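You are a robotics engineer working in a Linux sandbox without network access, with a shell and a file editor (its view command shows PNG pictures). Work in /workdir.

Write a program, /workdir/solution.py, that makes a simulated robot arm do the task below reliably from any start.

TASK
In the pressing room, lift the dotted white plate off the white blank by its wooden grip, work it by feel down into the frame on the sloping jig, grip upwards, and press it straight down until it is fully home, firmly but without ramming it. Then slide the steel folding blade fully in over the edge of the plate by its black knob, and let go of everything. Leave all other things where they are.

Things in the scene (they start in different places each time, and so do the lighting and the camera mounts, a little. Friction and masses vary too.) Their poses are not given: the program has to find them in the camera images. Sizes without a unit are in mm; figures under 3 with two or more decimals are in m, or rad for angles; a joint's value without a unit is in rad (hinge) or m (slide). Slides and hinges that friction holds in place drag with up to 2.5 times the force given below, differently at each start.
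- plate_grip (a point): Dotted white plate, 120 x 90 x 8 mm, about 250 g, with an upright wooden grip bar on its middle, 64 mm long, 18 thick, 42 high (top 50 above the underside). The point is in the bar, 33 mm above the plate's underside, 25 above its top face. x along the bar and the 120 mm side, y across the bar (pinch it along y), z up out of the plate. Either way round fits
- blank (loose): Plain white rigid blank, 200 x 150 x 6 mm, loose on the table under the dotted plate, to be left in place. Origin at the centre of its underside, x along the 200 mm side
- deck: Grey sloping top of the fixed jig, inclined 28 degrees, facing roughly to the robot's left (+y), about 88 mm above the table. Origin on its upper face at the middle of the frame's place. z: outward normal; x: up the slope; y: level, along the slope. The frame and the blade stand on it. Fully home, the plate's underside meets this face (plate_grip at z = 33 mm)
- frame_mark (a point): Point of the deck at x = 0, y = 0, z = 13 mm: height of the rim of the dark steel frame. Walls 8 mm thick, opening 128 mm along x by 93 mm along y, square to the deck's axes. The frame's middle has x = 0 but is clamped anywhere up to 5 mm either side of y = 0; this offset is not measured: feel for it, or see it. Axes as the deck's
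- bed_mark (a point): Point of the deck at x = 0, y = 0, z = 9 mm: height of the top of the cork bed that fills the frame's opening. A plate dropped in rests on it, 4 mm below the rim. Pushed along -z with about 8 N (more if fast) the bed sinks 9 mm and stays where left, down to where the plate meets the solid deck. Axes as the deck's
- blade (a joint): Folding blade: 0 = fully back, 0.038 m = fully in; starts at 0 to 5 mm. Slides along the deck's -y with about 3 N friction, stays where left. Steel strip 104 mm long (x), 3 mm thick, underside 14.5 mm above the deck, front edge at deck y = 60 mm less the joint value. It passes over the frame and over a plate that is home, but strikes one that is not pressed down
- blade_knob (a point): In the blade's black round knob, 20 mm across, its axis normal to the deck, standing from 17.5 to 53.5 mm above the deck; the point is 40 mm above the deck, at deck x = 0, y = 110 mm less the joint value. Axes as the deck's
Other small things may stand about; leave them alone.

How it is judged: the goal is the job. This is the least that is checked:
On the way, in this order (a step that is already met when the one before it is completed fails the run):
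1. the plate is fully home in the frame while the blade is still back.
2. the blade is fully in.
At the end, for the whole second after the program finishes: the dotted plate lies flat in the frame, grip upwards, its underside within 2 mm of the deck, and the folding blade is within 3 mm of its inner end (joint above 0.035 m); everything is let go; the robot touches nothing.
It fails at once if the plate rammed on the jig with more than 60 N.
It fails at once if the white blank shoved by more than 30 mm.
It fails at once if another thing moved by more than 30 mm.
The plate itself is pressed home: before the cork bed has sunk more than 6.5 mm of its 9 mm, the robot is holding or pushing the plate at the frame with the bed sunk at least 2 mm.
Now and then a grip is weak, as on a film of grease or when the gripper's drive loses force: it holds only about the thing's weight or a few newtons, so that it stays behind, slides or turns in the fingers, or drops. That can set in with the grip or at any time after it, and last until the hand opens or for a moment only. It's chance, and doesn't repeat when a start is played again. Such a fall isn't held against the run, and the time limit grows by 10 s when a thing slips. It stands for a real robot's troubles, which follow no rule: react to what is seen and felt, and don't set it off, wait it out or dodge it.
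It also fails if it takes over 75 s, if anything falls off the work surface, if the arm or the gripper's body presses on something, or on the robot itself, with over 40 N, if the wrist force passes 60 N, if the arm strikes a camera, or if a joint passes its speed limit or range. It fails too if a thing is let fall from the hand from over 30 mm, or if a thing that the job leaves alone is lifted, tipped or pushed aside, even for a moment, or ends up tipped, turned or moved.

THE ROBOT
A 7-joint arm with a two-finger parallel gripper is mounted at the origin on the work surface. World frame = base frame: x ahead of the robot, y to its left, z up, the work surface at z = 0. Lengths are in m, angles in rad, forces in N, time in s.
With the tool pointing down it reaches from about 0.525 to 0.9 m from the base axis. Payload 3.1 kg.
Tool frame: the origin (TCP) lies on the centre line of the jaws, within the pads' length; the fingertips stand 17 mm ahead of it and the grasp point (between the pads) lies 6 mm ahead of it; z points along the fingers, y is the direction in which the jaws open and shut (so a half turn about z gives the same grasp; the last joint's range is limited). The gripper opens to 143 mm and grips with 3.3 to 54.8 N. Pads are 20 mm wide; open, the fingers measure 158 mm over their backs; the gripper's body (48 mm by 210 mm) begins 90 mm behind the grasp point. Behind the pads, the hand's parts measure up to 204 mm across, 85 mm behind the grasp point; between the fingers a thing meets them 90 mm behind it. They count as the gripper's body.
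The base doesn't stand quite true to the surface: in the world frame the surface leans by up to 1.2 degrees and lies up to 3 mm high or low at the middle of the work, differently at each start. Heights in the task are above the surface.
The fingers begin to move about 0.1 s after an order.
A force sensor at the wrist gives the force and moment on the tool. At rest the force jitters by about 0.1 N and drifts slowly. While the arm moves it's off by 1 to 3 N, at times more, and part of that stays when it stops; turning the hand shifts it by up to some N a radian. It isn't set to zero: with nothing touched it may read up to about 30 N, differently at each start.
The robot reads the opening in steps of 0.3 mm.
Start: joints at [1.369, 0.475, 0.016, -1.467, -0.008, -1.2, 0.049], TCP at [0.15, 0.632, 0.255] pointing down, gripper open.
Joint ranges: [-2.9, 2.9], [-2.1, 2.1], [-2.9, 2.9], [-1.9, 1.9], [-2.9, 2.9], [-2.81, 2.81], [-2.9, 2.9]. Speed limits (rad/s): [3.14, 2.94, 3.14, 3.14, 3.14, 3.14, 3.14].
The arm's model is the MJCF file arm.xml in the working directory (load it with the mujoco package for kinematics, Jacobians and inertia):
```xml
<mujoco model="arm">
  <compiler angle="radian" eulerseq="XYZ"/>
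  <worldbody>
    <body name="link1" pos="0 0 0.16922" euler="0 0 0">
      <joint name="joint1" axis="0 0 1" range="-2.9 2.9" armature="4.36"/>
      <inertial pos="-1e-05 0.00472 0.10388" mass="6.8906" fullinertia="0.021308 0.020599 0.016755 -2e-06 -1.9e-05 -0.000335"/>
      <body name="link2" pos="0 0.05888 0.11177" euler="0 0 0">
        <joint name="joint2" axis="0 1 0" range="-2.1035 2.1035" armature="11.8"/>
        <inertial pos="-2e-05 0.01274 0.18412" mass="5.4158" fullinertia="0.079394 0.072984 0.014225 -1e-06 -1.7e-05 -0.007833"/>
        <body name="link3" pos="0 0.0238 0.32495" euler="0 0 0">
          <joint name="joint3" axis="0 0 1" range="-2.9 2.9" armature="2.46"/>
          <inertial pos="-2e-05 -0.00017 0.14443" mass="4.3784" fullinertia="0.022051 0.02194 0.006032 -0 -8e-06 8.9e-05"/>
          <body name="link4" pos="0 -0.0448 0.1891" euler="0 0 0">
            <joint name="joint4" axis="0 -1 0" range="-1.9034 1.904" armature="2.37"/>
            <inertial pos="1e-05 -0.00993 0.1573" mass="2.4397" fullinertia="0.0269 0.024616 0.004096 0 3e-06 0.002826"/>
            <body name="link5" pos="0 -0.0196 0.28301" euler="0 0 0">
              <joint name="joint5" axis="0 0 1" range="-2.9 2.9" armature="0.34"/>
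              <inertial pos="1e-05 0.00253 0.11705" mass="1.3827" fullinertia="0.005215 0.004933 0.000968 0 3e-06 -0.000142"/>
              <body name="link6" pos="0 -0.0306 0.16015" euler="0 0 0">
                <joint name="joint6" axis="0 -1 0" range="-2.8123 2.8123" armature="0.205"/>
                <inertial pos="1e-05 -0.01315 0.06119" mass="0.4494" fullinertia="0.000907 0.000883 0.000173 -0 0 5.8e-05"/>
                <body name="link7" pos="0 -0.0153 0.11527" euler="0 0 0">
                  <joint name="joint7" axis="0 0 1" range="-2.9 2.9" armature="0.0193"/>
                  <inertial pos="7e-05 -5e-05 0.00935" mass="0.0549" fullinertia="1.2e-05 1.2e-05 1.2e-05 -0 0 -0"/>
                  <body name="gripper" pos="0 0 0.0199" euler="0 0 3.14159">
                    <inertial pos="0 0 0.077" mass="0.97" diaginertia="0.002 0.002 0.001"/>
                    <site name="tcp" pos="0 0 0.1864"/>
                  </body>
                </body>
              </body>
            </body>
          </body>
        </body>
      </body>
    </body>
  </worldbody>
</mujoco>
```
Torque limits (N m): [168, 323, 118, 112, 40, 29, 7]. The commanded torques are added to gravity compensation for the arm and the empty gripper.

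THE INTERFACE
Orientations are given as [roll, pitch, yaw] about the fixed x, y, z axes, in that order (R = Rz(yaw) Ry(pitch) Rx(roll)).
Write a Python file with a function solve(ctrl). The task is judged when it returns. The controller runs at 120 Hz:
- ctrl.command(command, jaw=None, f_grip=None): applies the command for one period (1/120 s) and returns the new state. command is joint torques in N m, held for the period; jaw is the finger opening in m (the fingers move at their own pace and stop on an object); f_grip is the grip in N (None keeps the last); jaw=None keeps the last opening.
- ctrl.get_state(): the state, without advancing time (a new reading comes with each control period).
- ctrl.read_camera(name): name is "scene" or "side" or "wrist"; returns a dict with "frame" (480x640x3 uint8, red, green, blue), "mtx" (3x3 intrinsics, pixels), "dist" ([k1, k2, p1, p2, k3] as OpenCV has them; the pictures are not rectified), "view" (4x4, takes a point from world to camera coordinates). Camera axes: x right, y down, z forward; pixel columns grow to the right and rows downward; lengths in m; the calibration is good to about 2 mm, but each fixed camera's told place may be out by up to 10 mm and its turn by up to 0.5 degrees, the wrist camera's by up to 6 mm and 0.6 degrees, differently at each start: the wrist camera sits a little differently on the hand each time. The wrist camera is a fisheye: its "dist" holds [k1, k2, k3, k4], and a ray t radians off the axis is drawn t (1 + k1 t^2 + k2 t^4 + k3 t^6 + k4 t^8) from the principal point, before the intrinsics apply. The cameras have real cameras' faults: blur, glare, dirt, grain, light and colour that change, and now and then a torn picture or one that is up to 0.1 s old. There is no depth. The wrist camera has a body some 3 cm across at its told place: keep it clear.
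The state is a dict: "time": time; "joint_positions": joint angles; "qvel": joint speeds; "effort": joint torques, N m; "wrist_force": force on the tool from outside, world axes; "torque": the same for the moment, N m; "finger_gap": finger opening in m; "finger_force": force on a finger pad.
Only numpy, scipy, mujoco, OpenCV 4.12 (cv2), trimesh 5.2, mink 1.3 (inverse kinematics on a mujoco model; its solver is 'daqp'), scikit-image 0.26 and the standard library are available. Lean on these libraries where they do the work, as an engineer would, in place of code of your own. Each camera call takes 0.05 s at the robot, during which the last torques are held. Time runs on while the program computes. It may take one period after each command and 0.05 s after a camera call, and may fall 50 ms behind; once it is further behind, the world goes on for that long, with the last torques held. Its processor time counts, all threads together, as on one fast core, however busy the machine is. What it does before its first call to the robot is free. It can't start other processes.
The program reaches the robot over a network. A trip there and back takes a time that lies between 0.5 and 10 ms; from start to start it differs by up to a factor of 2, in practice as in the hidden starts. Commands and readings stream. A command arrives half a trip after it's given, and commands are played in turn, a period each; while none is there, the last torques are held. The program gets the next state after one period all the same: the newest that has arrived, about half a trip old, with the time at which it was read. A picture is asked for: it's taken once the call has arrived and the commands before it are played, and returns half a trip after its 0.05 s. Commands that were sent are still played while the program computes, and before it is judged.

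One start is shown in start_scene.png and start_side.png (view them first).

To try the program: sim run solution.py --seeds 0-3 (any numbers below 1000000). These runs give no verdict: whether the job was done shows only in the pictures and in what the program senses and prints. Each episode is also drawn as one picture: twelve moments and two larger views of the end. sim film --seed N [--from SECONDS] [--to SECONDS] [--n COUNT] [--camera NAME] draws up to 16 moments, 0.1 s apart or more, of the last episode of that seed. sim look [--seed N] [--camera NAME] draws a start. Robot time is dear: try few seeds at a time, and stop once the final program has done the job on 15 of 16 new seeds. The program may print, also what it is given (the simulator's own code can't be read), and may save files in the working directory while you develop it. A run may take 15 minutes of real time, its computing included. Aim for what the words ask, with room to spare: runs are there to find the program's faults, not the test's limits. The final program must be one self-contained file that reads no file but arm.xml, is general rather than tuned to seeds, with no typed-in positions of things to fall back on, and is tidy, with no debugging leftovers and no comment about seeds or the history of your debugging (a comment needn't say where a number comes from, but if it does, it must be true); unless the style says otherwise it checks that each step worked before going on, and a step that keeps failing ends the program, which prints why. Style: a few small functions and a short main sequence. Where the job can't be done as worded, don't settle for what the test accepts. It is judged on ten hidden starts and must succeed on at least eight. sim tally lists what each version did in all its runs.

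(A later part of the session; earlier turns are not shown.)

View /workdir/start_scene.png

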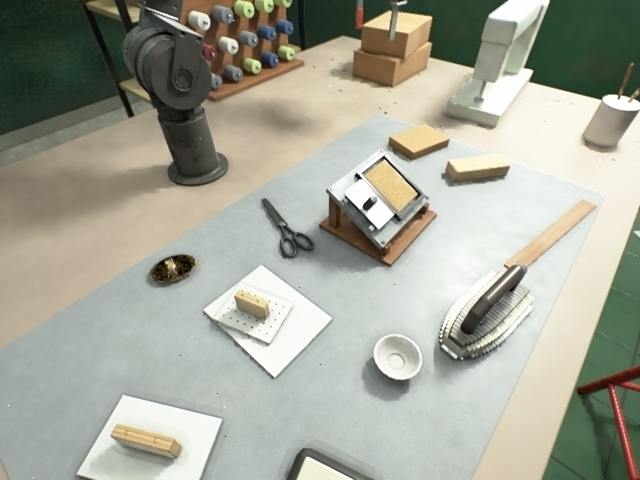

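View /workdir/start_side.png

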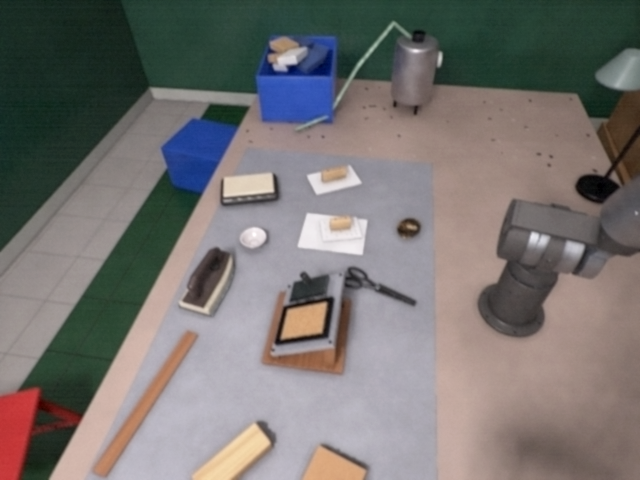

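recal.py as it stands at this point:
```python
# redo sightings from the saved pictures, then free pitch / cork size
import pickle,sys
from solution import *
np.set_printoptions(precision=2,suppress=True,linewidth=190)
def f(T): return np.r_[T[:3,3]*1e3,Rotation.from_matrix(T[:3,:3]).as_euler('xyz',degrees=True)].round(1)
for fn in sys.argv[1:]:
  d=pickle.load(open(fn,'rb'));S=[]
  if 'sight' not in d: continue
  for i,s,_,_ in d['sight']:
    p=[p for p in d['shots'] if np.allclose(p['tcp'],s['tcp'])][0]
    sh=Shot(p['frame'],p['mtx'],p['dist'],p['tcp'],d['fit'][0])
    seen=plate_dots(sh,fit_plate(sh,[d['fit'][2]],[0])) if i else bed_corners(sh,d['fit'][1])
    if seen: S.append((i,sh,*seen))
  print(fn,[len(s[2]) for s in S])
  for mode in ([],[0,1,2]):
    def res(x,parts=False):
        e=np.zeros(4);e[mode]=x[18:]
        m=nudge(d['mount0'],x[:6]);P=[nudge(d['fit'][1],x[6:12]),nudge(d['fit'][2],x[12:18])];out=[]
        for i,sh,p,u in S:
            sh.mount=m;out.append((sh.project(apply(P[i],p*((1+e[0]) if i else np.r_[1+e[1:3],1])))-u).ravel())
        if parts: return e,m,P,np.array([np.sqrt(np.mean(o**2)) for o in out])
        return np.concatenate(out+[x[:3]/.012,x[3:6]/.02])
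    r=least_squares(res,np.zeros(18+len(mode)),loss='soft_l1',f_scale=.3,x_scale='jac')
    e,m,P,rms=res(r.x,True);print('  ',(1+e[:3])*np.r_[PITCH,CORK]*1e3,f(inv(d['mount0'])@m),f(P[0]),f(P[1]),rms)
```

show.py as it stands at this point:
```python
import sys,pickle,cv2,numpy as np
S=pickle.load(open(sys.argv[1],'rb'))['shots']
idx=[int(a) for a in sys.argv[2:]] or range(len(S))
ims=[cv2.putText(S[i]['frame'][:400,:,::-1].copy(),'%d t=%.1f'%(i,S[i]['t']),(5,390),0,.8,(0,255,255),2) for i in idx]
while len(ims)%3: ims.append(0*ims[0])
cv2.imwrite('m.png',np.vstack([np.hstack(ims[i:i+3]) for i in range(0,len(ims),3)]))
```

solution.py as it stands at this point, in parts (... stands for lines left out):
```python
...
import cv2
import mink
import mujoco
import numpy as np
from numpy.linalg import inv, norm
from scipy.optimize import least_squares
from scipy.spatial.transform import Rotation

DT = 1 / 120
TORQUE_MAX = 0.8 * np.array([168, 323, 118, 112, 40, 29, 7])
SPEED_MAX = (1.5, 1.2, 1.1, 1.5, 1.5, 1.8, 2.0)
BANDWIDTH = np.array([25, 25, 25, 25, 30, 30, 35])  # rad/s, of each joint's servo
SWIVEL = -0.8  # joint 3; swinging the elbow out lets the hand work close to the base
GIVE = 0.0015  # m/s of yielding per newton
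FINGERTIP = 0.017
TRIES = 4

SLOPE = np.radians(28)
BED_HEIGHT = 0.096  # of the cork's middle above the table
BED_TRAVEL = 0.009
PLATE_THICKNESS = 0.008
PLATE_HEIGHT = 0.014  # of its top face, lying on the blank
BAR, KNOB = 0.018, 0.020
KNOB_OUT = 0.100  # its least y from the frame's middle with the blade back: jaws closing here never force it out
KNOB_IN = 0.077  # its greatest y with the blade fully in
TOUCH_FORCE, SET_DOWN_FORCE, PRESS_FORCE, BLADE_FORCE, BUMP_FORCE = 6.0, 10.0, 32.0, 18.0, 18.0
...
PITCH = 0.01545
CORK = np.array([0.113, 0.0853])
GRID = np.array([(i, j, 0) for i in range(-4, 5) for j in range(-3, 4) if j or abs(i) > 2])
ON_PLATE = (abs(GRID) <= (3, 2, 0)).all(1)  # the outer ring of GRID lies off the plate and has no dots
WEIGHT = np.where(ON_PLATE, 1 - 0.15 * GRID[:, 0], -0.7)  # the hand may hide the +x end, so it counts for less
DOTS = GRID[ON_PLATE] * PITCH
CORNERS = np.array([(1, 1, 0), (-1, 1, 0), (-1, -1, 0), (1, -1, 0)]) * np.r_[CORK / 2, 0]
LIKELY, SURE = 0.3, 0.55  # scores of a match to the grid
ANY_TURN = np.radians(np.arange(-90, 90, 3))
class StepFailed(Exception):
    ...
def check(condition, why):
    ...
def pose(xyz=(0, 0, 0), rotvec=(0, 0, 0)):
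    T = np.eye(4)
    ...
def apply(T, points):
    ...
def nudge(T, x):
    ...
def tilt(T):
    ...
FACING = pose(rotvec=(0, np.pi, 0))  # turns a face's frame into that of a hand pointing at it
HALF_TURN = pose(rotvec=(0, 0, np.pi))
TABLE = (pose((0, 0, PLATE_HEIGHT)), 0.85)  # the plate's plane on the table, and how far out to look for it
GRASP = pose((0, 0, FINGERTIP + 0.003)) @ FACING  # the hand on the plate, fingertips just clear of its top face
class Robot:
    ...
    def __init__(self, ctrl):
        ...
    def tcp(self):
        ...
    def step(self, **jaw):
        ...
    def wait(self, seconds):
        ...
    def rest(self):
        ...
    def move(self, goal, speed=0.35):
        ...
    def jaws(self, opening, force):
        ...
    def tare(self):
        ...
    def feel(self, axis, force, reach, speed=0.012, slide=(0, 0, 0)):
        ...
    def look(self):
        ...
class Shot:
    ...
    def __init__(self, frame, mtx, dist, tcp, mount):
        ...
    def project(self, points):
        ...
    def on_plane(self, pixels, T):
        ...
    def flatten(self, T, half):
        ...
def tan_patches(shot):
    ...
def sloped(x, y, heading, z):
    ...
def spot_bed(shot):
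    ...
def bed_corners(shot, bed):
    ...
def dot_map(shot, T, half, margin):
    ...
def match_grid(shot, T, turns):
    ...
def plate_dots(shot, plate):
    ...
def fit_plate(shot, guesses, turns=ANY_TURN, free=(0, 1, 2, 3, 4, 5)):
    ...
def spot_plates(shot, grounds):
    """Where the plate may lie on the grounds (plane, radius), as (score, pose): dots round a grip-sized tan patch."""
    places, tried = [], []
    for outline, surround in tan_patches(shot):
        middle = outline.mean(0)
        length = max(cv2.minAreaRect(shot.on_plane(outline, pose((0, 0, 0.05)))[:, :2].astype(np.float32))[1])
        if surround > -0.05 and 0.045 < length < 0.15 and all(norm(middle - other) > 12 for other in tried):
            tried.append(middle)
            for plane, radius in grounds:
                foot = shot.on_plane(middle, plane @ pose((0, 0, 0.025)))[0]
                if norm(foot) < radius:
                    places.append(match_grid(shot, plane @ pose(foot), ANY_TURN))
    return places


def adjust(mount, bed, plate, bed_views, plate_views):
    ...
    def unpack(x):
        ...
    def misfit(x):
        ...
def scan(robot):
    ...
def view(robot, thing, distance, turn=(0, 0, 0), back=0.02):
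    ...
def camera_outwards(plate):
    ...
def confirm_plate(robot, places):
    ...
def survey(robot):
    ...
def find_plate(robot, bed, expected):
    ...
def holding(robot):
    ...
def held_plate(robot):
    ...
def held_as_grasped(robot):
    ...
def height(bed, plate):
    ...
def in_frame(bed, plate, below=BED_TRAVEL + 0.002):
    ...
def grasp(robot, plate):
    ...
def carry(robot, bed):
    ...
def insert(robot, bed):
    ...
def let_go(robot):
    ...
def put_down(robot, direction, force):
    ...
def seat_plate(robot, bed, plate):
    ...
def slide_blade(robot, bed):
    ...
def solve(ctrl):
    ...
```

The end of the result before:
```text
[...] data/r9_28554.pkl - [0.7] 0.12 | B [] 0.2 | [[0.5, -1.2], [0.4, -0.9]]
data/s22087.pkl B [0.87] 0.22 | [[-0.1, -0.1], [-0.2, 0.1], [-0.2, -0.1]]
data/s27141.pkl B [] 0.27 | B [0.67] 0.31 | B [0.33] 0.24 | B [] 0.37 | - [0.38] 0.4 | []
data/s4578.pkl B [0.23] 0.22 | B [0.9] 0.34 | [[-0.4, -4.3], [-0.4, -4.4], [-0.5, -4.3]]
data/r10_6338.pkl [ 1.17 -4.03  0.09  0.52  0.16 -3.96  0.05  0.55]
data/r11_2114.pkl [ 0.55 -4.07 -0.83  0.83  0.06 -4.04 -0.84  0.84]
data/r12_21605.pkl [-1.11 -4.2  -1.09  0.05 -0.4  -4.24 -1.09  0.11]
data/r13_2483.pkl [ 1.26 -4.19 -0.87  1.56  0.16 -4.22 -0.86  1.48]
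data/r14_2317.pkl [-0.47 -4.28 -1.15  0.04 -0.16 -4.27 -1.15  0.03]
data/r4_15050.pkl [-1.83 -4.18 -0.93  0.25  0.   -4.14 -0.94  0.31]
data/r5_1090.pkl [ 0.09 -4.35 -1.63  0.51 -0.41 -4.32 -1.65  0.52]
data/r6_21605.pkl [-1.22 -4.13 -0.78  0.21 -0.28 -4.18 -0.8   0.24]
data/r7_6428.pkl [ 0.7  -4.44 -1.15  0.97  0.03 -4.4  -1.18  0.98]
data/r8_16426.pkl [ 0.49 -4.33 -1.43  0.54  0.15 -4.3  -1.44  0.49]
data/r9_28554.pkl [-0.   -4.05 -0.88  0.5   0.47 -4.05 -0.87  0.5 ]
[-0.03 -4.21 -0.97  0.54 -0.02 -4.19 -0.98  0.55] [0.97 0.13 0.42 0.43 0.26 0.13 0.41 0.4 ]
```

```bash
cd /workdir; cat > t10.py <<'E'
import pickle,glob,solution as S
from solution import *
last={}
ls=S.least_squares
def spy(*a,**k): r=ls(*a,**k);last['e']=norm(r.fun.reshape(-1,2),axis=1);return r
S.least_squares=spy
rng=np.random.default_rng(0);pos=[];neg=[];hand=[]
def stat(r): e=last.get('e',np.zeros(0));return (r is not None,len(e),int((e<1).sum()))
for fn in sorted(glob.glob('data/[rs]*')):
  d=pickle.load(open(fn,'rb'))
  if 'fit' not in d: continue
  for i,s,_,_ in d['sight']:
    p=[p for p in d['shots'] if np.allclose(p['tcp'],s['tcp'])][0];sh=Shot(p['frame'],p['mtx'],p['dist'],p['tcp'],d['fit'][0]);last.clear()
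    if i: pos.append(stat(fit_plate(sh,[d['fit'][2]],[0])))
    else:
      for o in ((0,0,0),(*rng.uniform(-.1,.1,2),-.05),(0,-.2,-.08)): last.clear();neg.append(stat(fit_plate(sh,[d['fit'][1]@pose(o)])))
  for p in d['shots']:
    if abs(d['log'][np.searchsorted(d['log'][:,0],p['t'])-1,24]-.018)<.003:
        class R: state=dict(finger_gap=.018);look=lambda self:Shot(p['frame'],p['mtx'],p['dist'],p['tcp'],p['mount'])
        hand.append(stat(held_plate(R())))
print('pos',sorted(pos,key=lambda x:x[2])[:8]);print('hand',sorted(hand,key=lambda x:x[2])[:12]);print('neg',len(neg),sum(n[0] for n in neg),sorted(neg,key=lambda x:-x[2])[:14])
E
python t10.py
```

```text
pos [(True, 25, 23), (True, 25, 23), (True, 28, 24), (True, 25, 24), (True, 26, 24), (True, 28, 24), (True, 26, 25), (True, 27, 26)]
hand [(True, 17, 11), (True, 13, 13), (True, 14, 14), (True, 15, 14), (True, 14, 14), (True, 16, 14), (True, 19, 14), (True, 19, 14), (True, 18, 15), (True, 15, 15), (True, 15, 15), (True, 15, 15)]
neg 168 0 [(False, 12, 6), (False, 12, 6), (False, 13, 6), (False, 16, 6), (False, 16, 5), (False, 14, 5), (False, 17, 5), (False, 14, 5), (False, 17, 5), (False, 15, 5), (False, 13, 5), (False, 15, 4), (False, 10, 4), (False, 16, 4)]
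```

```bash
cd /workdir; python - <<'E'
s=open('solution.py').read()
def rep(a,b):
    global s
    assert s.count(a)==1,a
    s=s.replace(a,b)
rep("if norm(foot) < radius:","if norm(foot) < radius and norm(apply(plane, foot)[:2]) > NEAREST:")
rep("FINGERTIP = 0.017\n","NEAREST = 0.42  # to the base that the hand can work\nFINGERTIP = 0.017\n")
open('solution.py','w').write(s)
E
awk 'length>120' solution.py; cat solution.py hooks.py > dev.py; sim run dev.py --seeds 200; sim run solution.py --seeds 300-307
```

```text
seed 200: ran (37.07 s, 0.35 s of it while the program computed)
  peaks (forces smoothed over 0.04 s; joint_speed as a share of its limit): {'wrist_N': 33.38, 'joint_speed': 0.53}
  printed:
      2.3 spot_bed [526.8 199.8  99.2   0.  -28.  171.2]
      2.3 spot_plates [0.13, 0.27, 0.16]
      4.3 spot_plates [0.3, 0.7, 0.16, 0.28]
     17.8 adjust n [4, 4, 4, 4, 27, 25, 23, 27] mount [ 1.1  0.8  0.2 -0.2  0.1 -0. ] [array([525. , 197. ,  96.9,  -0.4, -27.2, 171.3]), array([ 510.2, -198.6,   15.4,   -0.3,    0.6,  155.3])] from [ 512.8 -197.7   14.8   -1.3    0.9  155.2]
    data/s27141.pkl
     19.9   jaws 0.0 gap 17.8 peak 0.6
     20.6 held_plate [-0.4  0.3 -0.   0.   0.6  0. ] 15
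     22.0 held_plate [-0.5  0.3  0.5  0.   0.3  0. ] 16
     24.2 held_plate [-0.5  0.3  0.4 -0.  -0.3  0. ] 17
     26.4   feel 6.0 True peak 6.7 tcp in bed [ 0.5 -0.3 27.7  0.   0.3  0. ] F [-0.55 -0.57  6.49]
     28.0   feel 32.0 True peak 36.8 tcp in bed [ 0.4 -0.3 18.5 -0.   0.3  0. ] F [ 1.64 -2.41 30.69]
     28.4   feel 0 True peak 28.9 tcp in bed [ 0.8 -0.9 20.3 -0.   0.2  0.2] F [0.26 0.19 0.21]
     28.9   jaws 0.05 gap 50.1 peak 3.7
     30.3 plate in bed [-4.3 -0.8 -0.8 -0.2 -0.2 -0. ]
     30.3 find_plate [528.6 197.2  94.2  -0.5 -27.4 171.3]
    The plate is home: its underside is seen at +0.2 mm from the deck.
     32.6   jaws 0.0 gap 19.5 peak 13.4
     34.5   feel 18.0 True peak 22.3 tcp in bed [-0.1 74.2 36.   0.3 11.5 -0. ] F [-2.02 21.35 -4.35]
     35.0   jaws 0.05 gap 50.1 peak 20.8
    The blade is in: its knob stopped 73.9 mm from the frame's middle.
     35.8 end
    data/s27141.pkl
seed 200 drawn, picture: /workdir/pics/film_33_200.png
1 run
seed 300: ran (35.55 s, 0.27 s of it while the program computed)
  peaks (forces smoothed over 0.04 s; joint_speed as a share of its limit): {'wrist_N': 34.68, 'joint_speed': 0.53}
  printed:
    The plate is home: its underside is seen at -0.5 mm from the deck.
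    The blade is in: its knob stopped 70.8 mm from the frame's middle.
seed 301: ran (34.85 s, 0.28 s of it while the program computed)
  peaks (forces smoothed over 0.04 s; joint_speed as a share of its limit): {'wrist_N': 34.38, 'joint_speed': 0.52}
  printed:
    The plate is home: its underside is seen at -0.6 mm from the deck.
    The blade is in: its knob stopped 75.4 mm from the frame's middle.
seed 302: ran (54.32 s, 0.23 s of it while the program computed)
  peaks (forces smoothed over 0.04 s; joint_speed as a share of its limit): {'wrist_N': 38.61, 'joint_speed': 0.52}
  printed:
    Mishap: the plate stays on the rim.
    Giving up: the plate is not home after 4 tries.
seed 303: ran (35.29 s, 0.31 s of it while the program computed)
  peaks (forces smoothed over 0.04 s; joint_speed as a share of its limit): {'wrist_N': 34.79, 'joint_speed': 0.53}
  printed:
    The plate is home: its underside is seen at -0.2 mm from the deck.
    The blade is in: its knob stopped 71.0 mm from the frame's middle.
seed 304: ran (37.29 s, 0.46 s of it while the program computed)
  peaks (forces smoothed over 0.04 s; joint_speed as a share of its limit): {'wrist_N': 33.46, 'joint_speed': 0.52}
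  printed:
    The plate is home: its underside is seen at -2.1 mm from the deck.
    The blade is in: its knob stopped 77.2 mm from the frame's middle.
seed 305: ran (37.13 s, 0.43 s of it while the program computed)
  peaks (forces smoothed over 0.04 s; joint_speed as a share of its limit): {'wrist_N': 34.43, 'joint_speed': 0.52}
  printed:
    The plate is home: its underside is seen at -0.1 mm from the deck.
    The blade is in: its knob stopped 72.6 mm from the frame's middle.
seed 306: ran (47.36 s, 0.34 s of it while the program computed)
  peaks (forces smoothed over 0.04 s; joint_speed as a share of its limit): {'wrist_N': 38.29, 'joint_speed': 0.51}
  printed:
    Mishap: the plate stays on the rim.
    The plate is home: its underside is seen at +1.8 mm from the deck.
    The blade is in: its knob stopped 73.9 mm from the frame's middle.
seed 307: ran (37.19 s, 0.59 s of it while the program computed)
  peaks (forces smoothed over 0.04 s; joint_speed as a share of its limit): {'wrist_N': 34.46, 'joint_speed': 0.53}
  printed:
    The plate is home: its underside is seen at -0.4 mm from the deck.
    The blade is in: its knob stopped 75.7 mm from the frame's middle.
seed 300 drawn, picture: /workdir/pics/film_41_300.png
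seed 301 drawn, picture: /workdir/pics/film_41_301.png
seed 302 drawn, picture: /workdir/pics/film_41_302.png
seed 303 drawn, picture: /workdir/pics/film_41_303.png
seed 304 drawn, picture: /workdir/pics/film_41_304.png
seed 305 drawn, picture: /workdir/pics/film_41_305.png
seed 306 drawn, picture: /workdir/pics/film_41_306.png
seed 307 drawn, picture: /workdir/pics/film_41_307.png
8 run
```

```bash
cd /workdir; sim run dev.py --seeds 302 | tee /tmp/a;  sim run dev.py --seeds 304 | tee /tmp/b | grep -v -e spot -e jaws; A=$(grep pkl /tmp/a|tail -1); B=$(grep pkl /tmp/b|tail -1); python recal.py $A $B; python show.py $A 1 2 3 4 5 6 7 8 9; cp m.png ma.png; python show.py $B 2 3 4 5 6 7 8 9 10
```

View /workdir/ma.png

```text
seed 302: ran (54.29 s, 0.23 s of it while the program computed)
  peaks (forces smoothed over 0.04 s; joint_speed as a share of its limit): {'wrist_N': 38.7, 'joint_speed': 0.52}
  printed:
      2.3 spot_bed [ 500.4 -216.9   93.8    0.   -28.  -180. ]
      2.3 spot_plates [0.57]
     15.9 adjust n [4, 4, 4, 27, 24, 27, 29] mount [ 0.1 -5.8  0.4 -0.1 -0.4 -0.5] [array([ 501.3, -205.1,   92.6,   -1.5,  -29.5, -178.6]), array([559. , 184.4,  14.6,  -0.2,   0.5, 178.7])] from [553.8 182.8  15.5   0.5   0.1 178.3]
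    data/s13970.pkl
     18.0   jaws 0.0 gap 17.8 peak 0.5
     18.8 held_plate [-0.5  0.3  0.2 -0.   0.2 -0. ] 18
     20.1 held_plate [-0.5  0.2  0.3 -0.  -0.1 -0. ] 19
     22.3 held_plate [-0.6  0.2  0.4  0.  -0.3 -0. ] 19
     24.0   feel 6.0 True peak 6.6 tcp in bed [ 0.7 -0.3 32.2  0.   0.3  0. ] F [ 1.35 -1.4   6.18]
     24.6   feel 6.0 True peak 9.8 tcp in bed [ 0.8  0.7 32.2 -0.1  0.4  0.2] F [ 1.36 -7.6   5.23]
     25.8   feel 6.0 True peak 10.8 tcp in bed [ 0.8 -2.4 31.7  0.2  0.4  0. ] F [0.11 8.13 6.55]
     27.6   feel 6.0 True peak 11.8 tcp in bed [ 2.1  0.6 32.   0.   0.4  0.2] F [ 0.62 -9.44  5.31]
     30.0   feel 6.0 True peak 12.7 tcp in bed [ 1.4 -2.3 31.3 -0.1  0.3  0.1] F [-1.07  6.64  4.94]
     30.0 insert FAILED the plate stays on the rim
    Mishap: the plate stays on the rim.
     32.5   feel 10.0 True peak 10.6 tcp in bed [ 1.1 -1.4 23.4  0.   0.3  0. ] F [ 1.01 -2.81  9.78]
     32.9   feel 0 True peak 10.5 tcp in bed [ 1.  -1.2 24.9  0.1  0.4  0.1] F [ 0.05 -0.18  0.19]
     33.4   jaws 0.05 gap 50.1 peak 2.8
     34.7 plate in bed [-4.3 -0.9  2.2  1.   1.8  0.4]
     34.7 find_plate [ 506.1 -204.2   92.4   -0.7  -27.7 -178.2]
     36.8   jaws 0.0 gap 17.8 peak 1.8
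     37.7   feel 32.0 True peak 38.5 tcp in bed [-3.7 -1.3 21.7  1.1  1.9  0.5] F [ 0.12 -1.46 32.27]
     39.2   feel 0 True peak 33.0 tcp in bed [-3.3 -1.7 21.9  1.1  1.8  0.4] F [-0.92 -0.2  -0.02]
     39.7   jaws 0.05 gap 50.1 peak 2.6
     41.0 plate in bed [-4.3 -1.2  1.9  1.3  1.9  0.5]
     41.0 find_plate [ 505.9 -203.8   92.1   -0.5  -27.7 -178.1]
     43.1   jaws 0.0 gap 17.8 peak 1.0
     43.9   feel 32.0 True peak 38.8 tcp in bed [-3.6 -1.7 21.7  1.4  1.9  0.6] F [ 0.57 -1.4  32.09]
     45.2   feel 0 True peak 32.4 tcp in bed [-3.1 -2.8 21.8  1.2  1.8  0.5] F [-0.45  0.47  0.15]
     45.7   jaws 0.05 gap 50.1 peak 1.5
     47.1 plate in bed [-4.3 -2.4  1.8  1.2  1.9  0.5]
     47.1 find_plate [ 505.8 -202.7   92.1   -0.6  -27.6 -178.1]
     49.1   jaws 0.0 gap 17.8 peak 2.4
     50.0   feel 32.0 True peak 38.8 tcp in bed [-3.5 -2.8 21.6  1.3  1.9  0.6] F [ 0.54 -1.   31.81]
     51.0   feel 0 True peak 31.4 tcp in bed [-3.5 -2.8 22.2  1.1  1.9  0.5] F [ 0.71  3.32 -0.86]
     51.5   jaws 0.05 gap 50.1 peak 4.6
     52.8 plate in bed [-4.3 -2.5  1.8  1.1  1.9  0.5]
     52.8 find_plate [ 505.9 -202.6   92.1   -0.6  -27.6 -178.1]
    Giving up: the plate is not home after 4 tries.
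     53.0 end
    data/s13970.pkl
seed 302 drawn, picture: /workdir/pics/film_42_302.png
1 run
seed 304: ran (37.04 s, 0.45 s of it while the program computed)
  peaks (forces smoothed over 0.04 s; joint_speed as a share of its limit): {'wrist_N': 33.27, 'joint_speed': 0.52}
  printed:
     17.9 adjust n [4, 4, 4, 4, 30, 23, 23, 30] mount [ 2.4  3.1  1.2 -0.4 -0.1  0.1] [array([ 524.4,  206.3,  100.1,    0.5,  -27.8, -176.2]), array([ 471.3, -187.2,   12.8,   -0.1,   -0.8,  155.5])] from [ 476.5 -187.9   12.8   -0.1   -1.   155.7]
    data/s4314.pkl
     20.7 held_plate [-0.7 -0.3 -0.1 -0.  -0.6 -0. ] 15
     22.1 held_plate [-0.7 -0.4  0.   0.  -0.6 -0. ] 16
     24.4 held_plate [-0.7 -0.4 -0.1  0.  -0.7 -0. ] 14
     26.6   feel 6.0 True peak 6.7 tcp in bed [ 0.9  0.5 27.3  0.   0.7 -0. ] F [-1.07  0.67  6.38]
     28.3   feel 32.0 True peak 36.0 tcp in bed [ 0.6  0.8 17.   0.   0.7  0.1] F [-0.79  3.53 31.12]
     28.8   feel 0 True peak 30.4 tcp in bed [ 1.1 -0.5 19.3 -0.1  0.6 -0.1] F [-0.12 -0.11 -0.03]
     30.6 plate in bed [-2.8 -0.3 -3.3 -1.2 -1.4 -0.1]
     30.6 find_plate [ 525.3  206.6   95.8   -0.6  -29.2 -176.4]
    The plate is home: its underside is seen at -2.3 mm from the deck.
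     34.5   feel 18.0 True peak 22.4 tcp in bed [ 0.3 77.6 36.7  0.4 11.5 -0. ] F [-2.37 21.86 -2.27]
    The blade is in: its knob stopped 77.4 mm from the frame's middle.
     35.7 end
    data/s4314.pkl
seed 304 drawn, picture: /workdir/pics/film_43_304.png
1 run
data/s13970.pkl [4, 4, 4, 27, 24, 27, 29]
   [ 15.45 113.    85.3 ] [-0.3 -5.2  0.3 -0.  -0.3 -0.4] [ 502.7 -204.3   95.3   -0.4  -27.6 -178.1] [558.9 184.4  14.6  -0.1   0.6 178.6] [0.24 0.29 0.28 0.17 0.22 0.4  0.24]
   [ 15.5  112.86  84.76] [-0.5 -5.8 -0.4 -0.1 -0.2 -0.6] [ 503.3 -204.2   96.3   -0.5  -27.6 -177.9] [558.9 184.4  14.5  -0.1   0.5 178.8] [0.08 0.15 0.09 0.16 0.22 0.4  0.24]
data/s4314.pkl [4, 30, 23, 23, 30]
   [ 15.45 113.    85.3 ] [ 2.9  3.4  1.2 -0.3 -0.2 -0.6] [ 528.5  206.3  109.    -1.2  -24.7 -176. ] [ 471.3 -187.3   12.8   -0.3   -0.8  156.2] [1.09 0.65 0.17 0.4  0.42]
   [15.49 82.83 60.83] [ 2.9  3.4  0.5 -0.3 -0.2 -0.6] [ 561.1  207.1  180.9   -1.5  -27.9 -175.8] [ 471.3 -187.3   12.8   -0.3   -0.8  156.2] [0.13 0.65 0.17 0.4  0.42]
```

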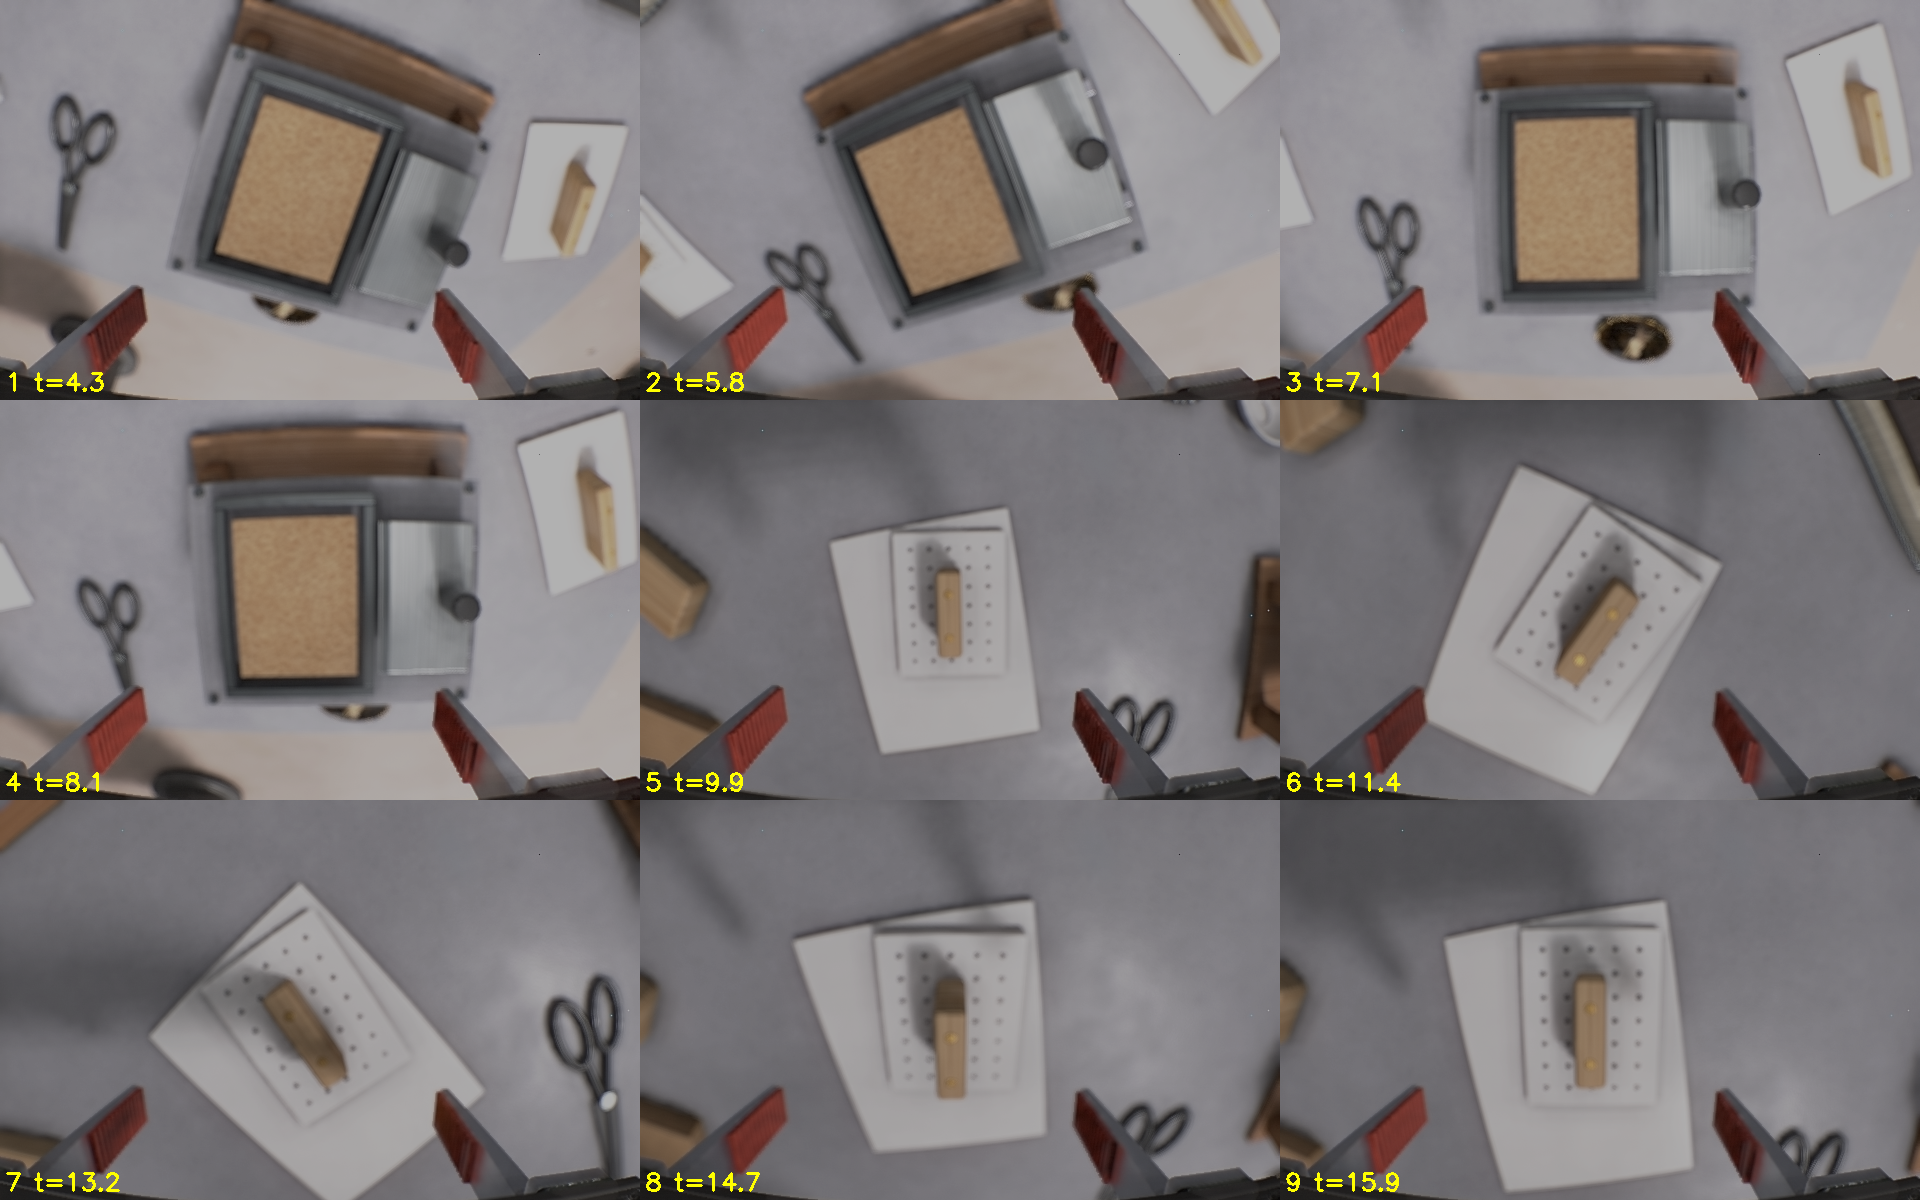

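```bash
cd /workdir; cat > t11.py <<'E'
import pickle,sys
from solution import *
d=pickle.load(open('data/s4314.pkl','rb'));rows=[[],[]]
for p in d['shots'][2:6]:
    s=Shot(p['frame'],p['mtx'],p['dist'],p['tcp'],d['fit'][0]);f=s.flatten(d['fit'][1],90)
    print(spot_bed(s) is not None)
    rows[0].append(f[...,::-1]);rows[1].append(np.dstack([1.5*f[...,0]-f[...,2]]*3))
cv2.imwrite('m.png',cv2.resize(np.vstack([np.hstack(r) for r in rows]).clip(0,255).astype('u1'),None,fx=2.5,fy=2.5))
E
python t11.py
```

View /workdir/m.png

```text
True
True
True
True
```

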